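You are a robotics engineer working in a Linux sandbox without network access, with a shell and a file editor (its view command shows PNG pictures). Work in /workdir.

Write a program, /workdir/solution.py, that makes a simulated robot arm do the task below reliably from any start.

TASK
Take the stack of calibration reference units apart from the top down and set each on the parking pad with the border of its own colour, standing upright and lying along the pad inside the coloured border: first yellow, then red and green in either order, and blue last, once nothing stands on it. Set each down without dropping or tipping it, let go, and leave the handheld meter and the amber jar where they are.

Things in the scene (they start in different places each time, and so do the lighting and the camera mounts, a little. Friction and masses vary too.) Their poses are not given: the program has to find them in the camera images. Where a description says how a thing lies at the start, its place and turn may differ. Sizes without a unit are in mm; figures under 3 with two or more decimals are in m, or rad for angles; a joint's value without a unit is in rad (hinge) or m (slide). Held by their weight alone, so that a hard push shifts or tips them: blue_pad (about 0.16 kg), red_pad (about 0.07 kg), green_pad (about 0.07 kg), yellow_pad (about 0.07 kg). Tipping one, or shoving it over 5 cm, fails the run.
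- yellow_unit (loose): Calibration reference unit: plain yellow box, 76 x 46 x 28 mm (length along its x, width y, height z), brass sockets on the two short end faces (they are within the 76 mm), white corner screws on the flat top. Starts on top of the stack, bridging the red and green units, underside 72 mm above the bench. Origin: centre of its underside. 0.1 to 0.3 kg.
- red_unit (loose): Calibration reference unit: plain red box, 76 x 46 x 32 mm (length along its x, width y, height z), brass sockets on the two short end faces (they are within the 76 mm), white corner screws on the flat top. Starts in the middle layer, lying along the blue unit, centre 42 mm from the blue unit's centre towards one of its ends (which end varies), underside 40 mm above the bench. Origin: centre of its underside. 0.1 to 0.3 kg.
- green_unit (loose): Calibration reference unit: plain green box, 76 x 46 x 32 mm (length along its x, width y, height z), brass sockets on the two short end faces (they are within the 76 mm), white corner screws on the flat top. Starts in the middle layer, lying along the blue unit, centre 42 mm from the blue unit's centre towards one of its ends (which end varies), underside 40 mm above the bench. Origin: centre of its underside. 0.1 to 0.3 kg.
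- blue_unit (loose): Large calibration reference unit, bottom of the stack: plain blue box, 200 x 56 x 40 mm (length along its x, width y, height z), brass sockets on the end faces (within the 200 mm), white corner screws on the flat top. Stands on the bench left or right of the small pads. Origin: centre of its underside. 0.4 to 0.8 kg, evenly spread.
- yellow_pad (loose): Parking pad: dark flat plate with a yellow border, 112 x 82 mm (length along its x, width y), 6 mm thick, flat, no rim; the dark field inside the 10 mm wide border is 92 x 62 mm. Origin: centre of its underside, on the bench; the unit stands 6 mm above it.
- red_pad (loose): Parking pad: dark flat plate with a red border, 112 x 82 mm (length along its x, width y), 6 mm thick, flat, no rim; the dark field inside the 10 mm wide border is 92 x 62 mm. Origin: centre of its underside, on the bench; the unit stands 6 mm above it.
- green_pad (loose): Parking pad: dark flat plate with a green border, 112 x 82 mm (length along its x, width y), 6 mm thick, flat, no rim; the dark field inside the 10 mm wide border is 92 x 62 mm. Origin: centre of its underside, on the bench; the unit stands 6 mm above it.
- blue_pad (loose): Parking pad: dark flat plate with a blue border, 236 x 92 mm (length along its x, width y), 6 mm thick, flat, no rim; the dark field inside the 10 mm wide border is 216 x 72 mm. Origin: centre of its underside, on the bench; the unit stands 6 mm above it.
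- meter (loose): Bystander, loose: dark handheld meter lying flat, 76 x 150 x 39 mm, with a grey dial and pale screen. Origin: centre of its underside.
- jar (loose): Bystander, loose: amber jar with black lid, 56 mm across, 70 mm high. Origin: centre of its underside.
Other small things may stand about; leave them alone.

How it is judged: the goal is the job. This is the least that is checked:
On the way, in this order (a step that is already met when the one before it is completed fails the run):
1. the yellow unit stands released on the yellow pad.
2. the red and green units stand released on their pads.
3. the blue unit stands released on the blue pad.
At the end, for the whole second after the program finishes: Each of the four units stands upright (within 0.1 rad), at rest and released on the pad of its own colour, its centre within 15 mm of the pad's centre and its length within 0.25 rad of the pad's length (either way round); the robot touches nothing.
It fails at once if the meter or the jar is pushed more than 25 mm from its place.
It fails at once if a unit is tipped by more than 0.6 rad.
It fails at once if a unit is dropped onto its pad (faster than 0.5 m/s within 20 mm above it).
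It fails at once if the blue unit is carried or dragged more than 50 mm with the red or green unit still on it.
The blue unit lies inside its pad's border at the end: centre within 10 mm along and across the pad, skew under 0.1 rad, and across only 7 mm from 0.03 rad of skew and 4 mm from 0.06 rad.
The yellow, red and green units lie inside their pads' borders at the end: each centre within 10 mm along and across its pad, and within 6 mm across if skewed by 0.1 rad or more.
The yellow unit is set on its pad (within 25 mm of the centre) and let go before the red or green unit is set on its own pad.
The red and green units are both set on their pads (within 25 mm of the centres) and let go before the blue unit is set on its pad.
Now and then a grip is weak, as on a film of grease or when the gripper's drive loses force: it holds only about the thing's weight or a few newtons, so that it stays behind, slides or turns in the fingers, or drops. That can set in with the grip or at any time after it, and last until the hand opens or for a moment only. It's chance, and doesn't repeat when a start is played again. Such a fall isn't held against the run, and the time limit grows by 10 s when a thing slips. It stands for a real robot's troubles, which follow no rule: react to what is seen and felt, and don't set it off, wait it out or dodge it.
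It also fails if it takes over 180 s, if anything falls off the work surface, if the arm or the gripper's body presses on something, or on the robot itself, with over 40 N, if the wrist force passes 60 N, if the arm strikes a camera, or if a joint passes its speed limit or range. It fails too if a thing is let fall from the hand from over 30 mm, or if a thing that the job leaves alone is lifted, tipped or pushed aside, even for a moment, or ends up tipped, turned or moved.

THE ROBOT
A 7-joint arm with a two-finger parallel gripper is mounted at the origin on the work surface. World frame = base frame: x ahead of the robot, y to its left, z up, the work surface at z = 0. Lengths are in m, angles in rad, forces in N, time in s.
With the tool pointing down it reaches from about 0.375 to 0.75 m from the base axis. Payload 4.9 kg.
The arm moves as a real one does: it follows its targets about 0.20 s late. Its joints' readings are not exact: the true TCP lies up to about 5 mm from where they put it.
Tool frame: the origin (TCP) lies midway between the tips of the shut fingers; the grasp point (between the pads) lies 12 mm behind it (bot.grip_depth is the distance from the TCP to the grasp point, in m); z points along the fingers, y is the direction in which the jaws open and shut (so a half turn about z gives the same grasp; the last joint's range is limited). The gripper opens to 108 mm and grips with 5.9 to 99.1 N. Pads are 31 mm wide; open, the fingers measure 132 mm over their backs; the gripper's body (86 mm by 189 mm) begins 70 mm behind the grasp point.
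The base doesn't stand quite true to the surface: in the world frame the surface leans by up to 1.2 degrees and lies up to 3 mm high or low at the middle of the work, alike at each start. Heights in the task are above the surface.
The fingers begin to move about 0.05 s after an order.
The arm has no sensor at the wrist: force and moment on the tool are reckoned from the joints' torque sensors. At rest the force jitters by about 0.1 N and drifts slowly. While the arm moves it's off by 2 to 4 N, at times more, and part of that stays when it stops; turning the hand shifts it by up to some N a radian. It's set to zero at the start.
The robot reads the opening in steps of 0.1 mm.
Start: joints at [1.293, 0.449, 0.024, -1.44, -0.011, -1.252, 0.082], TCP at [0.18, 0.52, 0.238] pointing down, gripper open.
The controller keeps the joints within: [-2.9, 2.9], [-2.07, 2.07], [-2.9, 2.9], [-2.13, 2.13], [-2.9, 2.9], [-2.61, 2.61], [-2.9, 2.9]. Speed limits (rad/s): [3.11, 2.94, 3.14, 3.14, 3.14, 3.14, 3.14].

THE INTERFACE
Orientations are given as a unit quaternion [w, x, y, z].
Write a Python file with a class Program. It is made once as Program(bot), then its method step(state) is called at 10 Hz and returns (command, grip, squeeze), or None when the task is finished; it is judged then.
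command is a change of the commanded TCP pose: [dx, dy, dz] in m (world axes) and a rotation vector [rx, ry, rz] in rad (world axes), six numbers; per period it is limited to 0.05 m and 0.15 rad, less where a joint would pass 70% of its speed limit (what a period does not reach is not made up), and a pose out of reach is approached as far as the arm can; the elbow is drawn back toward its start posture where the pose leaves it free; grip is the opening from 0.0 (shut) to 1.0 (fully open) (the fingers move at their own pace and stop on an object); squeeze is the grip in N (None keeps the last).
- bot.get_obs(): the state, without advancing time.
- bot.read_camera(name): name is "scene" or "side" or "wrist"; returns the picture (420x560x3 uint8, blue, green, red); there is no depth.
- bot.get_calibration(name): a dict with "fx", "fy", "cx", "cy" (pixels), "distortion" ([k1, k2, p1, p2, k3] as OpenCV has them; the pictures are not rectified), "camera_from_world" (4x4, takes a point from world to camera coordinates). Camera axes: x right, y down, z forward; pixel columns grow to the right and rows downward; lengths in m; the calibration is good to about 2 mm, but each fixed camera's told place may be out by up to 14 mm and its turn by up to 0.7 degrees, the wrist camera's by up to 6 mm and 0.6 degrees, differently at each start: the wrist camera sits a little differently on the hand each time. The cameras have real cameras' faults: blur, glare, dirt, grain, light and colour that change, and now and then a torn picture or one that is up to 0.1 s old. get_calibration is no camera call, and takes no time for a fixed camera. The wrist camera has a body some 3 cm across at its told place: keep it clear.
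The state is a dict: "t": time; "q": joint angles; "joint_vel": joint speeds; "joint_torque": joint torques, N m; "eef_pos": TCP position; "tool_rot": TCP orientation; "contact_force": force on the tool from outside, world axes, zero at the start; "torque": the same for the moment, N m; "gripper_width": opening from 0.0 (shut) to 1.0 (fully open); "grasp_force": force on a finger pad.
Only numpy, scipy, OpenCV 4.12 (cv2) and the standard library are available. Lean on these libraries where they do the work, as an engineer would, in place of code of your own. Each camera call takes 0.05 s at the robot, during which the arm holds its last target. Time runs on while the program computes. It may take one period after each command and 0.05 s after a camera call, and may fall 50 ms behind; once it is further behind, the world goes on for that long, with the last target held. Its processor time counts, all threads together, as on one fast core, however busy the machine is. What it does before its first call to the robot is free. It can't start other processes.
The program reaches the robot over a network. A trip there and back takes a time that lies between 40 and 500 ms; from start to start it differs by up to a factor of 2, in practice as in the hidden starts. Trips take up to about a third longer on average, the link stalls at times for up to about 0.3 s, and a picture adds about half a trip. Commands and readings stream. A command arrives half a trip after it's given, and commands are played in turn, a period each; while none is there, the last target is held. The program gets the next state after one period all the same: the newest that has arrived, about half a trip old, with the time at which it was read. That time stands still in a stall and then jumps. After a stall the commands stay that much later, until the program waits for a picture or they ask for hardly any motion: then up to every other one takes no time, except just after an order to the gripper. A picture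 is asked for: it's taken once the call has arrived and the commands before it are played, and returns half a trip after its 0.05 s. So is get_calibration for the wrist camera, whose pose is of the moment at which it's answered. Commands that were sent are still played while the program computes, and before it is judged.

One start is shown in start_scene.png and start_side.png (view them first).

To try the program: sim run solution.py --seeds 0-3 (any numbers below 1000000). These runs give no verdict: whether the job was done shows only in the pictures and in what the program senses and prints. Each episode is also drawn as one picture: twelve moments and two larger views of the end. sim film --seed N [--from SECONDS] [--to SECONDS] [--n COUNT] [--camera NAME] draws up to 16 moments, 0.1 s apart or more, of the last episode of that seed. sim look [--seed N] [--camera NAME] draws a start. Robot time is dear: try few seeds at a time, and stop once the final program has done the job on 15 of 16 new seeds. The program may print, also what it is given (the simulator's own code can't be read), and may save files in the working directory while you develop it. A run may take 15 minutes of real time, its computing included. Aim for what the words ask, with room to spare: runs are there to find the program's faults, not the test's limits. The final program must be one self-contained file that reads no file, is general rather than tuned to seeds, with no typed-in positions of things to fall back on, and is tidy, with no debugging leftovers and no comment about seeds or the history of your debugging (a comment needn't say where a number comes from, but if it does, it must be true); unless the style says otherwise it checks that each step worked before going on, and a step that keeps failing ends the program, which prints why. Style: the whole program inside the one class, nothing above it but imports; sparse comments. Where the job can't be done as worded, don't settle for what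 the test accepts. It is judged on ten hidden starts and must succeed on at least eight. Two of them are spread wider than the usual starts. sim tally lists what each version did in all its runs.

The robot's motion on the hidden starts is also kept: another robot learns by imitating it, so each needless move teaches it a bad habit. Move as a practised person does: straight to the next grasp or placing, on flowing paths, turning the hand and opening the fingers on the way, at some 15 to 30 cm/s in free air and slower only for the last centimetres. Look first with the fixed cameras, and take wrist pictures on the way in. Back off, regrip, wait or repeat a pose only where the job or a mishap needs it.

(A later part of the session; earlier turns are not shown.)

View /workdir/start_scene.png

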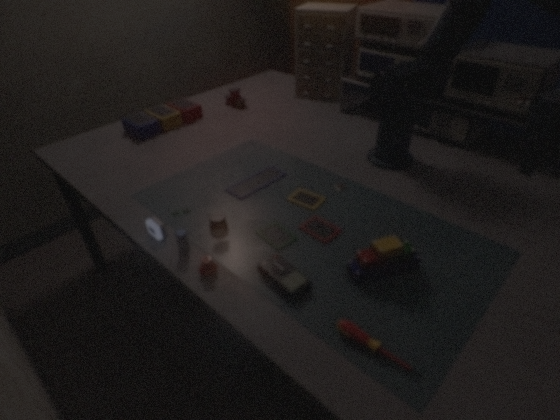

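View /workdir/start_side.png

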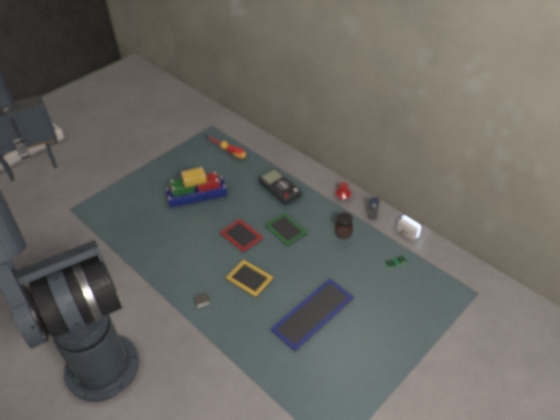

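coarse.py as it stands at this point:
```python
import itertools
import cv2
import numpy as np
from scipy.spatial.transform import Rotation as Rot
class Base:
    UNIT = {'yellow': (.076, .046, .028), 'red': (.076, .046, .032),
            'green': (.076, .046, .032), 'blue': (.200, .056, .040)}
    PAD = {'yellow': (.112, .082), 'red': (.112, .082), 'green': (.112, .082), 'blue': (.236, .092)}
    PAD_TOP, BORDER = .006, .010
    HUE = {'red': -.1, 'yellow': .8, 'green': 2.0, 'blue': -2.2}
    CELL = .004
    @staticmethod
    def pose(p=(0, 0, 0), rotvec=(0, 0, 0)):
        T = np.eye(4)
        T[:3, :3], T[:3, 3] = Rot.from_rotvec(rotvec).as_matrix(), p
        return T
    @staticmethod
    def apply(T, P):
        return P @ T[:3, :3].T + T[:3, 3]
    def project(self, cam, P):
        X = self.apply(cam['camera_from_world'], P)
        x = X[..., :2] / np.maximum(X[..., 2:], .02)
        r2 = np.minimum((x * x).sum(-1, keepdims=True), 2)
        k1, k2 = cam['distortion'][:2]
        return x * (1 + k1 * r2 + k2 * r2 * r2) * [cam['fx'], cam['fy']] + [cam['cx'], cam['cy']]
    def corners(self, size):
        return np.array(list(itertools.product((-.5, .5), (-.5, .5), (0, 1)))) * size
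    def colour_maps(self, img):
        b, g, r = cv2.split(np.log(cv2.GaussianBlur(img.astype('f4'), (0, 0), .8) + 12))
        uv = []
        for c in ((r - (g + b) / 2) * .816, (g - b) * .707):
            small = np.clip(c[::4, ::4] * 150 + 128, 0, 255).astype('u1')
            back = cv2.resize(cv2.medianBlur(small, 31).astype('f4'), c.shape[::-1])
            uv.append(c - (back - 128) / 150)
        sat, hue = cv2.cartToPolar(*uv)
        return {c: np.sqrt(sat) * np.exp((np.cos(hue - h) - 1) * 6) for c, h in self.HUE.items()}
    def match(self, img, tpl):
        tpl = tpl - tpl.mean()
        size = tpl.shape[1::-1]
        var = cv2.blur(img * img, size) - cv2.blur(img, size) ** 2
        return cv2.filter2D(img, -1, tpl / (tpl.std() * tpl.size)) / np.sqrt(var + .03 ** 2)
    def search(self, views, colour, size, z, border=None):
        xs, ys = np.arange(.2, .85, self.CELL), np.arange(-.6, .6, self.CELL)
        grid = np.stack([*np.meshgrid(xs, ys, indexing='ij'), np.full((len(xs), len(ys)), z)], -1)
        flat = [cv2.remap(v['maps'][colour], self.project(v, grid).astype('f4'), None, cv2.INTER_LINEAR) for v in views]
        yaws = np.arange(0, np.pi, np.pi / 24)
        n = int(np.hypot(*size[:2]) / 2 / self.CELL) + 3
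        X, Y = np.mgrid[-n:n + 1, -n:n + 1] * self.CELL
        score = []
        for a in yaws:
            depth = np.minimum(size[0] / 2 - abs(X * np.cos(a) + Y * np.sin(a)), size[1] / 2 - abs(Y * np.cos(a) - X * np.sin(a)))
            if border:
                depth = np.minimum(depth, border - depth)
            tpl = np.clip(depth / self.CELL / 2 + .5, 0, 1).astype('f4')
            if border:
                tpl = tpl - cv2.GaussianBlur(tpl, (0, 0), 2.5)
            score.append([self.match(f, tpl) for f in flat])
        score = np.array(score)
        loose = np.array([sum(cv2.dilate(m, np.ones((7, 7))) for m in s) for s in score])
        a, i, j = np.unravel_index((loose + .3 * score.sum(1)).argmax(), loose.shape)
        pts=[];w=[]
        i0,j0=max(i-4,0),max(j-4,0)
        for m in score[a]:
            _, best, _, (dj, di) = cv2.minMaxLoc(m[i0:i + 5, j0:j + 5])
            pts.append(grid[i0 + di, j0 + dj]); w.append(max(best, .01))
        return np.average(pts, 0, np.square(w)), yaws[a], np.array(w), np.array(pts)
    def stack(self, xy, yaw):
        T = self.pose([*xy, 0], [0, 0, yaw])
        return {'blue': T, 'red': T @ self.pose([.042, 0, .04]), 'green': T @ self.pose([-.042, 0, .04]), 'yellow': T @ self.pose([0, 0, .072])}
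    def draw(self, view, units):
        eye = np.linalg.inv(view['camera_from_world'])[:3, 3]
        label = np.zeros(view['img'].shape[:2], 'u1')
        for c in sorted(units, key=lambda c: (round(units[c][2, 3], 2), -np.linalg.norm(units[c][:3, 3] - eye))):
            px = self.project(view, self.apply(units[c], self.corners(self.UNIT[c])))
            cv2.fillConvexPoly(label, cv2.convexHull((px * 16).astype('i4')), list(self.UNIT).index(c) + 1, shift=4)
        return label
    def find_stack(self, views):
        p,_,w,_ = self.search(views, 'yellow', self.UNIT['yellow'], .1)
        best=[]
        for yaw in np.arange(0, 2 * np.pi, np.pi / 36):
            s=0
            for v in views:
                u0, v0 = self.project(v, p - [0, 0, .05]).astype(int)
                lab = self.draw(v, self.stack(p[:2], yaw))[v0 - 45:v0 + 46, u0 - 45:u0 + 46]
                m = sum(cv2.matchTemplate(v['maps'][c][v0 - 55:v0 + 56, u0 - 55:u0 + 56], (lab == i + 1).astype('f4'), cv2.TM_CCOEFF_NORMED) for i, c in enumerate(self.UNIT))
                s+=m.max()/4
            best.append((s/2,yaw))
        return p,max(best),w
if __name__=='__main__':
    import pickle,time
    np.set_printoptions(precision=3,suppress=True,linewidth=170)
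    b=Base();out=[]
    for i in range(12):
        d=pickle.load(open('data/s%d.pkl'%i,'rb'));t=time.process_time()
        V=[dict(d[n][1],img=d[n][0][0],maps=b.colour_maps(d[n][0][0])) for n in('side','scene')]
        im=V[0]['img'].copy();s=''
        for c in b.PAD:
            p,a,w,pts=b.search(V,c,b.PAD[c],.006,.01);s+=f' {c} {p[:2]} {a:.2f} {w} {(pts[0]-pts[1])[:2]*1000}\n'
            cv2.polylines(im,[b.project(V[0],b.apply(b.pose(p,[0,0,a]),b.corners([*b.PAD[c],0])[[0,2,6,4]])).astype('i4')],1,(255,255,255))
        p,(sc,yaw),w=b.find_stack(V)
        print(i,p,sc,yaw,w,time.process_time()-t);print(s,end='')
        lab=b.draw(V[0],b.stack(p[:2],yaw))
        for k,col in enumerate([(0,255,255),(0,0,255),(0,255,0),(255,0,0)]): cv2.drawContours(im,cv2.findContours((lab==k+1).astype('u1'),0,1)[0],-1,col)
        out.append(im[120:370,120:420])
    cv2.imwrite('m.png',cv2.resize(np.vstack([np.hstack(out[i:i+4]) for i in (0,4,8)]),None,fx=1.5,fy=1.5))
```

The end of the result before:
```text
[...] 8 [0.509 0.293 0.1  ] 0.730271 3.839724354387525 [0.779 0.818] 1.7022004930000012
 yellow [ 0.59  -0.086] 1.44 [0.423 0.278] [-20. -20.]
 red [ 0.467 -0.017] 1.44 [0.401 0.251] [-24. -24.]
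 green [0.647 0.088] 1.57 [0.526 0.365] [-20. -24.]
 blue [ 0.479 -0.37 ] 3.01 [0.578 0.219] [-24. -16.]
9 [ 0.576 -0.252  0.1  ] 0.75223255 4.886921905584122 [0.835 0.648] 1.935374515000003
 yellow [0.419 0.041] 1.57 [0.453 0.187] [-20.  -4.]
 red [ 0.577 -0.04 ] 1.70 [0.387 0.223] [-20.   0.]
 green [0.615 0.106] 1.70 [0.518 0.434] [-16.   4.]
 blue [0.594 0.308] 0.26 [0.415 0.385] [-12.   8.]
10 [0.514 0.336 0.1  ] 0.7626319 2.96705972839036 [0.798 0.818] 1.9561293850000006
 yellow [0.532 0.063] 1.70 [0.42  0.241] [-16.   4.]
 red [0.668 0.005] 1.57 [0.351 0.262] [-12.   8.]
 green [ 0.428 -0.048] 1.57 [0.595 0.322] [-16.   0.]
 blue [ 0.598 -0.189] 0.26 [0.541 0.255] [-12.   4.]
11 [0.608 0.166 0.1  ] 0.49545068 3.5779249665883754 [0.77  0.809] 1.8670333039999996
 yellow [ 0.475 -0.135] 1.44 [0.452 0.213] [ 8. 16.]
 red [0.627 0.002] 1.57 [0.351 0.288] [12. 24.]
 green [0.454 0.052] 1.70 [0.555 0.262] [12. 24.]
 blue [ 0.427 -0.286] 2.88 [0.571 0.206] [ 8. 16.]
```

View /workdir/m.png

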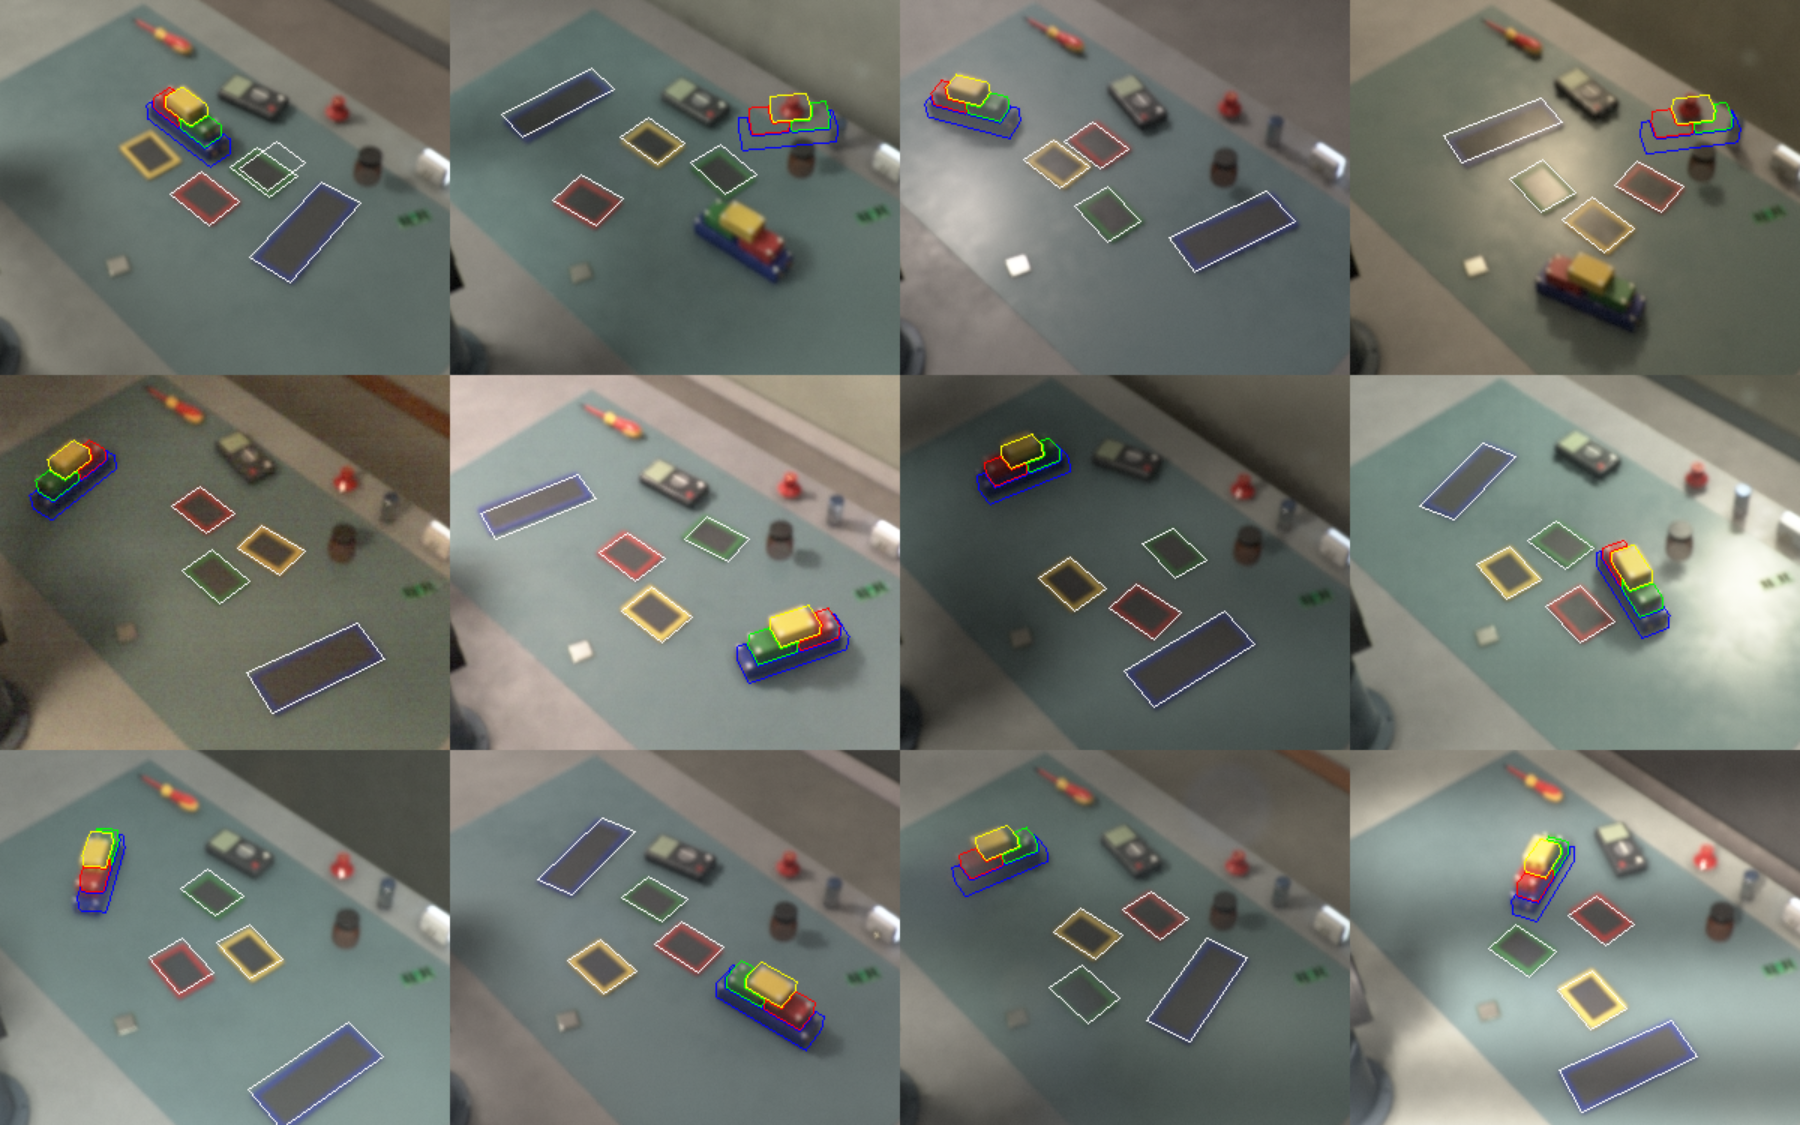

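```bash
cd /workdir; python3 - <<'E'
src=open('coarse.py').read().split("if __name__")[0]
src+='''
import pickle,time
class Program(Base):
    def __init__(s,bot):
        s.bot=bot;s.log=[];s.pics=[];s.g=s.run();s.st=bot.get_obs()
    def go(s,p,yaw):
        a=np.r_[s.p,s.yaw];b=np.r_[p,yaw];T=max(np.linalg.norm((b-a)[:3])/.27,abs(b[3]-a[3])/1.2)
        n=int(np.ceil(T/.1));d=np.convolve(np.ones(n)/n,np.hanning(7)[1:-1]/3)
        for k in d:
            v=k*(b-a);s.p=s.p+v[:3];s.yaw+=v[3]
            yield np.r_[v[:3],0,0,v[3]],1.0,None
    def pic(s,tag):
        t=s.bot.get_obs()['t'];im=s.bot.read_camera('wrist');o=s.bot.get_obs();s.pics.append((tag,im,o,t,s.p.copy()))
    def run(s):
        V=[]
        for n in('side','scene'):
            im=s.bot.read_camera(n);V.append(dict(s.bot.get_calibration(n),img=im,maps=s.colour_maps(im)))
        cal=s.bot.get_calibration('wrist');o=s.bot.get_obs();s.p=o['eef_pos'].copy();s.yaw=1.237;s.pic('start')
        p,(sc,yaw),w=s.find_stack(V)
        T=[('stack',np.r_[p[:2],.17],yaw)]
        for c in s.PAD:
            q,a,_,_=s.search(V,c,s.PAD[c],.006,.01);T.append((c,np.r_[q[:2],.13],a))
        for tag,q,a in T:
            a=(a+1.2)%np.pi-1.2
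            yield from s.go(q,a)
            s.pic(tag);s.pic(tag)
            for _ in range(5): yield np.zeros(6),1.0,None
            s.pic(tag)
        for g in [.6]*10+[1.]*10: yield np.zeros(6),g,None
        pickle.dump(dict(log=s.log,pics=s.pics,cal=cal,o=o,T=T,syaw=yaw),open('data/h.pkl','wb'))
    def step(s,st):
        r=next(s.g,None)
        if r is not None: s.log.append((st,s.p.copy(),s.yaw,r[1]))
        return r
'''
open('hover.py','w').write(src)
E
for s in 5 4; do sim run hover.py --seeds $s-$s; mv data/h.pkl data/h$s.pkl; done
python3 - <<'E'
import pickle,numpy as np,cv2
from scipy.spatial.transform import Rotation as R
np.set_printoptions(precision=1,suppress=True,linewidth=170)
d=pickle.load(open('data/h5.pkl','rb'));e=pickle.load(open('data/h4.pkl','rb'))
for tag,im,o,t,p in d['pics']+e['pics']: print(tag,round(t,3),round(o['t'],3),(o['eef_pos']-p)*1000,o['contact_force'],abs(o['joint_vel']).max().round(3))
for st,p,y,g in d['log'][:65]+d['log'][-20:]: print(round(st['t'],3),p*1000,st['eef_pos']*1000,st['contact_force'],g,round(st['gripper_width'],3))
I=[x['pics'][k][1] for x in(d,e) for k in (3,6,15)]
cv2.imwrite('m.png',np.vstack([np.hstack(I[:3]),np.hstack(I[3:])]))
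cv2.imwrite('m2.png',np.hstack([cv2.resize(i[20:330,190:350],None,fx=4,fy=4,interpolation=2) for i in (I[0],I[3],I[1])]))
E
```

View /workdir/m.png

View /workdir/m2.png

```text
seed 5: ran (25.36 s, 0.76 s of it while the program computed)
  peaks (forces smoothed over 0.04 s; joint_speed as a share of its limit): {'wrist_N': 1.06, 'joint_speed': 0.46}
seed 5 drawn, picture: /workdir/pics/film_14_5.png
1 run
seed 4: ran (22.84 s, 1.32 s of it while the program computed)
  peaks (forces smoothed over 0.04 s; joint_speed as a share of its limit): {'wrist_N': 1.8, 'joint_speed': 0.39}
seed 4 drawn, picture: /workdir/pics/film_15_4.png
1 run
start 1.033 1.483 [-0.  0.  0.] [-0.2 -0.3 -0.1] 0.003
stack 6.042 6.5 [-1.8  2.1  0.8] [ 5.2 -0.4  0.4] 0.071
stack 6.5 6.95 [0.1 0.4 0.6] [ 4.4 -2.2 -0. ] 0.004
stack 7.45 7.908 [0.1 0.1 0.4] [ 2.6 -2.8 -1.1] 0.044
yellow 10.008 10.467 [ 0.9 -1.4  1.1] [0.7 0.8 0.3] 0.104
yellow 10.467 10.917 [ 0.1 -0.2  0.5] [ 0.6 -0.6  0.8] 0.003
yellow 11.417 11.875 [0.1 0.  0.3] [ 0.2 -0.2  0.1] 0.032
red 12.975 13.433 [-1.2 -1.8  0.1] [-0.1 -2.5 -1.1] 0.047
red 13.433 13.883 [ 0.1 -0.4  0.5] [ 0.9 -2.1 -1.3] 0.004
red 14.383 14.842 [-0.  -0.   0.3] [ 0.2 -1.8 -0.7] 0.02
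green 15.942 16.4 [-2.4  0.7 -1.1] [ 1.2 -2.4 -1. ] 0.089
green 16.4 16.842 [-0.   0.3  0.6] [ 0.5 -1.7  1.8] 0.005
green 17.342 17.808 [ 0.  -0.   0.3] [-0.2 -1.2  0. ] 0.011
blue 19.908 20.367 [ 0.5 -1.5  0.3] [ 1.6 -2.1 -0.9] 0.179
blue 20.367 20.825 [ 0.2 -0.3  0.4] [ 3.6 -3.2  0.4] 0.003
blue 21.325 21.783 [-0.   0.1  0.4] [ 4.7 -2.5  1. ] 0.033
start 0.925 1.333 [-0.  0. -0.] [0.3 0.  0.1] 0.004
stack 4.25 4.758 [-2.5  1.   0.8] [2.  2.8 1. ] 0.064
stack 4.758 5.175 [-0.3  0.4  0.5] [ 1.8  4.1 -0. ] 0.005
stack 5.675 6.083 [0.1 0.2 0.4] [ 1.7  4.1 -0.5] 0.035
yellow 8.283 8.683 [-1.5  1.8  0.8] [ 3.5 -0.8 -0.6] 0.164
yellow 8.683 9.1 [0.  0.6 0.6] [ 2.4 -1.5  0.4] 0.008
yellow 9.6 10.008 [ 0.  -0.   0.3] [ 3.4 -1.4  0.7] 0.022
red 11.108 11.525 [ 0.1 -2.   0.4] [ 1.7  0.8 -0.4] 0.064
red 11.525 11.925 [ 0.1 -0.6  0.6] [ 3.5  0.5 -0.5] 0.004
red 12.425 12.842 [0.1 0.  0.3] [ 4.   1.4 -0.3] 0.01
green 13.942 14.35 [2.  2.5 0.5] [ 1.4  1.4 -0.2] 0.041
green 14.35 14.75 [0.2 0.5 0.2] [2.9 1.5 0.4] 0.005
green 15.258 15.667 [-0.2 -0.2  0.4] [3.  0.8 0.7] 0.007
blue 17.567 17.975 [-0.5  1.4  0. ] [2.  3.7 0.2] 0.134
blue 17.975 18.383 [0.2 0.4 0.5] [ 3.4  2.3 -0.1] 0.004
blue 18.883 19.3 [0.1 0.1 0.4] [ 2.5  2.9 -0.3] 0.047
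0.0 [181.1 517.6 237.9] [180.1 519.6 238.1] [0. 0. 0.] 1.0 1.001
2.342 [184.9 509.5 237.3] [180.1 519.6 238.1] [-0.3 -0.3 -0.2] 1.0 1.001
2.442 [192.5 493.2 235.9] [180.1 519.6 238.1] [-0.3 -0.3 -0.2] 1.0 1.001
2.542 [202.9 470.9 234.1] [180.1 519.6 238.1] [-0.3 -0.3 -0.2] 1.0 1.001
2.642 [214.3 446.6 232.1] [180.1 519.6 238.1] [-0.3 -0.3 -0.3] 1.0 1.001
2.742 [225.7 422.2 230.1] [180.7 518.3 237.8] [-0.8  0.1 -0. ] 1.0 1.001
2.842 [237.1 397.9 228.1] [183.2 512.4 237.1] [-0.1  1.5  1. ] 1.0 1.001
2.942 [248.4 373.6 226.1] [189.  500.6 236.2] [ 2.2 -0.5 -0.6] 1.0 1.001
3.042 [259.8 349.2 224.1] [197.7 482.8 235.2] [-0.8 -0.5  0.6] 1.0 1.001
3.142 [271.2 324.9 222.1] [208.2 461.1 233.8] [ 1.2 -1.4  0.1] 1.0 1.001
3.242 [282.6 300.5 220.1] [219.5 437.7 232.2] [ 0.5 -2.2  0.9] 1.0 1.001
3.342 [294.  276.2 218.1] [230.8 413.7 230.4] [ 0.9  0.4 -0.2] 1.0 1.001
3.442 [305.3 251.8 216.1] [242.2 389.5 228.4] [ 2.3 -1.3 -0.5] 1.0 1.001
3.542 [316.7 227.5 214.1] [253.6 365.2 226.4] [ 1.1 -1.7  0.2] 1.0 1.001
3.633 [328.1 203.2 212.1] [264.  342.9 224.6] [-0.2 -0.4 -0.6] 1.0 1.001
3.683 [339.5 178.8 210.1] [269.7 330.7 223.5] [ 1.8 -0.7  1.5] 1.0 1.001
3.842 [350.9 154.5 208.1] [287.6 292.2 220.4] [ 0.3 -1.   1.2] 1.0 1.001
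3.942 [362.2 130.1 206.1] [299.  267.9 218.3] [ 0. -1.  1.] 1.0 1.001
4.042 [373.6 105.8 204. ] [310.3 243.7 216.3] [ 3.6 -1.4  1.3] 1.0 1.001
4.142 [385.   81.5 202. ] [321.6 219.4 214.3] [ 2.2 -1.8 -1.5] 1.0 1.001
4.242 [396.4  57.1 200. ] [333.  195.1 212.6] [ 2.7 -0.8  0.4] 1.0 1.001
4.342 [407.8  32.8 198. ] [344.4 170.9 210.9] [ 2.5 -0.4  2.2] 1.0 1.001
4.442 [419.1   8.4 196. ] [355.2 146.4 208.5] [1.1 0.6 0.2] 1.0 1.001
4.542 [430.5 -15.9 194. ] [366.2 122.  206.3] [ 2.  -1.7  0.3] 1.0 1.001
4.642 [441.9 -40.2 192. ] [377.6  97.8 204.4] [ 2.  -0.9  0.6] 1.0 1.001
4.742 [453.3 -64.6 190. ] [388.9  73.6 202.4] [ 2.7 -0.8  0.3] 1.0 1.001
4.842 [464.7 -88.9 188. ] [400.4  49.4 200.5] [ 2.3 -0.2  0.1] 1.0 1.001
4.942 [ 476.  -113.3  186. ] [412.1  25.1 198.5] [ 2.4 -0.8  1.3] 1.0 1.001
5.042 [ 487.4 -137.6  184. ] [423.4   0.7 196.6] [ 3.1  0.5 -0.9] 1.0 1.001
5.142 [ 498.8 -162.   182. ] [434.6 -24.2 194.8] [ 3.3 -0.9  1.2] 1.0 1.001
5.242 [ 510.2 -186.3  180. ] [445.9 -48.6 192.9] [ 3.7 -2.1  1.2] 1.0 1.001
5.342 [ 521.6 -210.6  178. ] [457.3 -72.9 190.9] [ 3.2 -1.2 -0.3] 1.0 1.001
5.442 [ 532.9 -235.   176. ] [468.6 -97.3 189. ] [ 2.7 -2.2 -0.6] 1.0 1.001
5.542 [ 544.3 -259.3  174. ] [ 479.9 -121.7  187.1] [ 3.5 -1.6 -0.2] 1.0 1.001
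5.642 [ 554.8 -281.6  172.2] [ 491.3 -146.1  185.1] [ 3.  -1.5  0.9] 1.0 1.001
5.742 [ 562.3 -297.9  170.8] [ 502.6 -170.5  183.2] [ 2.8 -0.8  0.5] 1.0 1.001
5.842 [ 566.1 -306.   170.2] [ 514.  -194.9  181.3] [ 2.9 -1.8  1.4] 1.0 1.001
5.942 [ 567.1 -308.   170. ] [ 525.5 -219.   179.3] [ 2.7 -0.2 -0.3] 1.0 1.001
6.042 [ 567.1 -308.   170. ] [ 536.9 -243.1  177.3] [ 5.5 -1.6 -0.8] 1.0 1.001
7.05 [ 567.1 -308.   170. ] [ 567.1 -307.8  170.5] [ 3.8 -2.4 -0.4] 1.0 1.001
7.15 [ 567.1 -308.   170. ] [ 567.1 -307.9  170.4] [ 3.8 -2.6 -0.4] 1.0 1.001
7.25 [ 567.1 -308.   170. ] [ 567.1 -307.9  170.4] [ 3.6 -2.8 -0.3] 1.0 1.001
7.35 [ 567.1 -308.   170. ] [ 567.1 -308.1  170.3] [ 3.2 -2.8 -0.5] 1.0 1.001
7.45 [ 566.6 -306.8  169.8] [ 567.2 -308.   169.7] [ 2.8 -2.9 -0.7] 1.0 1.001
8.008 [ 564.5 -301.9  169. ] [ 567.1 -308.   170.4] [ 2.9 -2.5 -1.2] 1.0 1.001
8.108 [ 560.4 -292.2  167.5] [ 567.1 -308.1  170.4] [ 2.8 -2.  -0.8] 1.0 1.001
8.208 [ 554.7 -278.8  165.3] [ 567.1 -308.   170.3] [ 2.6 -2.1 -0.6] 1.0 1.001
8.308 [ 548.5 -264.2  162.9] [ 567.  -308.   170.2] [ 2.8 -2.2 -0.8] 1.0 1.001
8.408 [ 542.3 -249.6  160.6] [ 566.4 -307.   169.8] [ 4.9 -2.1 -0.7] 1.0 1.001
8.508 [ 536.1 -235.   158.2] [ 564.8 -303.4  169. ] [ 4.2 -2.8  0.5] 1.0 1.001
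8.608 [ 529.9 -220.5  155.9] [ 561.4 -296.5  167.7] [ 3.1 -4.2  0.9] 1.0 1.001
8.708 [ 523.6 -205.9  153.5] [ 556.8 -285.9  166.2] [ 4.3 -2.5 -0.4] 1.0 1.001
8.808 [ 517.4 -191.3  151.2] [ 551.6 -272.8  164.5] [ 3.  -2.7  0.5] 1.0 1.001
8.908 [ 511.2 -176.7  148.8] [ 546.  -259.2  162.6] [ 2.5 -3.5 -1.6] 1.0 1.001
9.008 [ 505.  -162.1  146.5] [ 540.  -245.   160.3] [ 1.6 -2.4  0.2] 1.0 1.001
9.1 [ 498.8 -147.5  144.1] [ 534.4 -231.6  158.3] [ 1.8 -1.   0.4] 1.0 1.001
9.2 [ 492.6 -132.9  141.8] [ 528.3 -217.   156. ] [ 3.8 -0.7  0.2] 1.0 1.001
9.308 [ 486.4 -118.3  139.4] [ 521.7 -201.2  153.5] [ 2.4 -2.7  1. ] 1.0 1.001
9.408 [ 480.2 -103.7  137.1] [ 515.4 -186.6  151.1] [ 3.1 -1.4 -1. ] 1.0 1.001
9.508 [474.  -89.1 134.7] [ 509.3 -172.   148.8] [ 1.6 -1.7  0.3] 1.0 1.001
9.608 [468.3 -75.8 132.5] [ 503.1 -157.4  146.4] [ 2.9 -0.5  2.4] 1.0 1.001
9.708 [464.2 -66.  131. ] [ 496.9 -142.8  144.1] [ 2.4 -0.6  1.4] 1.0 1.001
9.808 [462.1 -61.2 130.2] [ 490.7 -128.2  141.7] [ 0.8  1.3 -0.2] 1.0 1.001
9.908 [461.6 -59.9 130. ] [ 484.5 -113.6  139.3] [ 1.8 -2.1  0.2] 1.0 1.001
10.008 [461.6 -59.9 130. ] [478.4 -99.  137. ] [ 1.9 -1.9  0.2] 1.0 1.001
21.325 [496. 349. 130.] [495.7 349.7 130. ] [ 4.8 -2.9  1.2] 0.6 1.001
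21.883 [496. 349. 130.] [496.1 349.  130.4] [ 4.9 -2.3  0.6] 0.6 1.001
21.983 [496. 349. 130.] [496.1 349.  130.4] [ 4.9 -2.3  0.5] 0.6 1.001
22.083 [496. 349. 130.] [496.  349.  130.3] [ 4.9 -2.4  0.6] 0.6 1.001
22.183 [496. 349. 130.] [496.1 349.  130.3] [ 4.9 -2.3  0.5] 0.6 0.951
22.283 [496. 349. 130.] [496.  349.  130.3] [ 4.9 -1.9  0.4] 0.6 0.837
22.383 [496. 349. 130.] [495.9 349.1 130.3] [ 5.1 -2.1  0.9] 0.6 0.715
22.483 [496. 349. 130.] [496.  349.1 130.4] [ 4.7 -2.2  1. ] 0.6 0.619
22.583 [496. 349. 130.] [496.  349.  130.4] [ 4.4 -2.3  0.9] 0.6 0.603
22.683 [496. 349. 130.] [496.  349.  130.4] [ 4.4 -2.1  0.9] 0.6 0.6
22.783 [496. 349. 130.] [496.  349.  130.4] [ 4.4 -2.   0.9] 1.0 0.6
22.883 [496. 349. 130.] [496.  349.  130.3] [ 4.4 -2.   0.7] 1.0 0.6
22.983 [496. 349. 130.] [496.  349.  130.4] [ 4.4 -2.   0.8] 1.0 0.6
23.083 [496. 349. 130.] [496.  349.1 130.4] [ 4.5 -2.1  0.7] 1.0 0.6
23.183 [496. 349. 130.] [496.  349.  130.4] [ 4.4 -2.1  0.7] 1.0 0.65
23.283 [496. 349. 130.] [496.  349.1 130.3] [ 4.4 -2.1  0.8] 1.0 0.762
23.383 [496. 349. 130.] [496.  349.  130.4] [ 4.4 -2.1  0.8] 1.0 0.884
23.483 [496. 349. 130.] [496.  349.1 130.4] [ 4.4 -2.1  0.8] 1.0 0.981
23.583 [496. 349. 130.] [496.  349.  130.3] [ 4.3 -2.1  0.8] 1.0 0.998
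23.683 [496. 349. 130.] [496.  349.  130.4] [ 4.3 -2.2  0.7] 1.0 0.999
```

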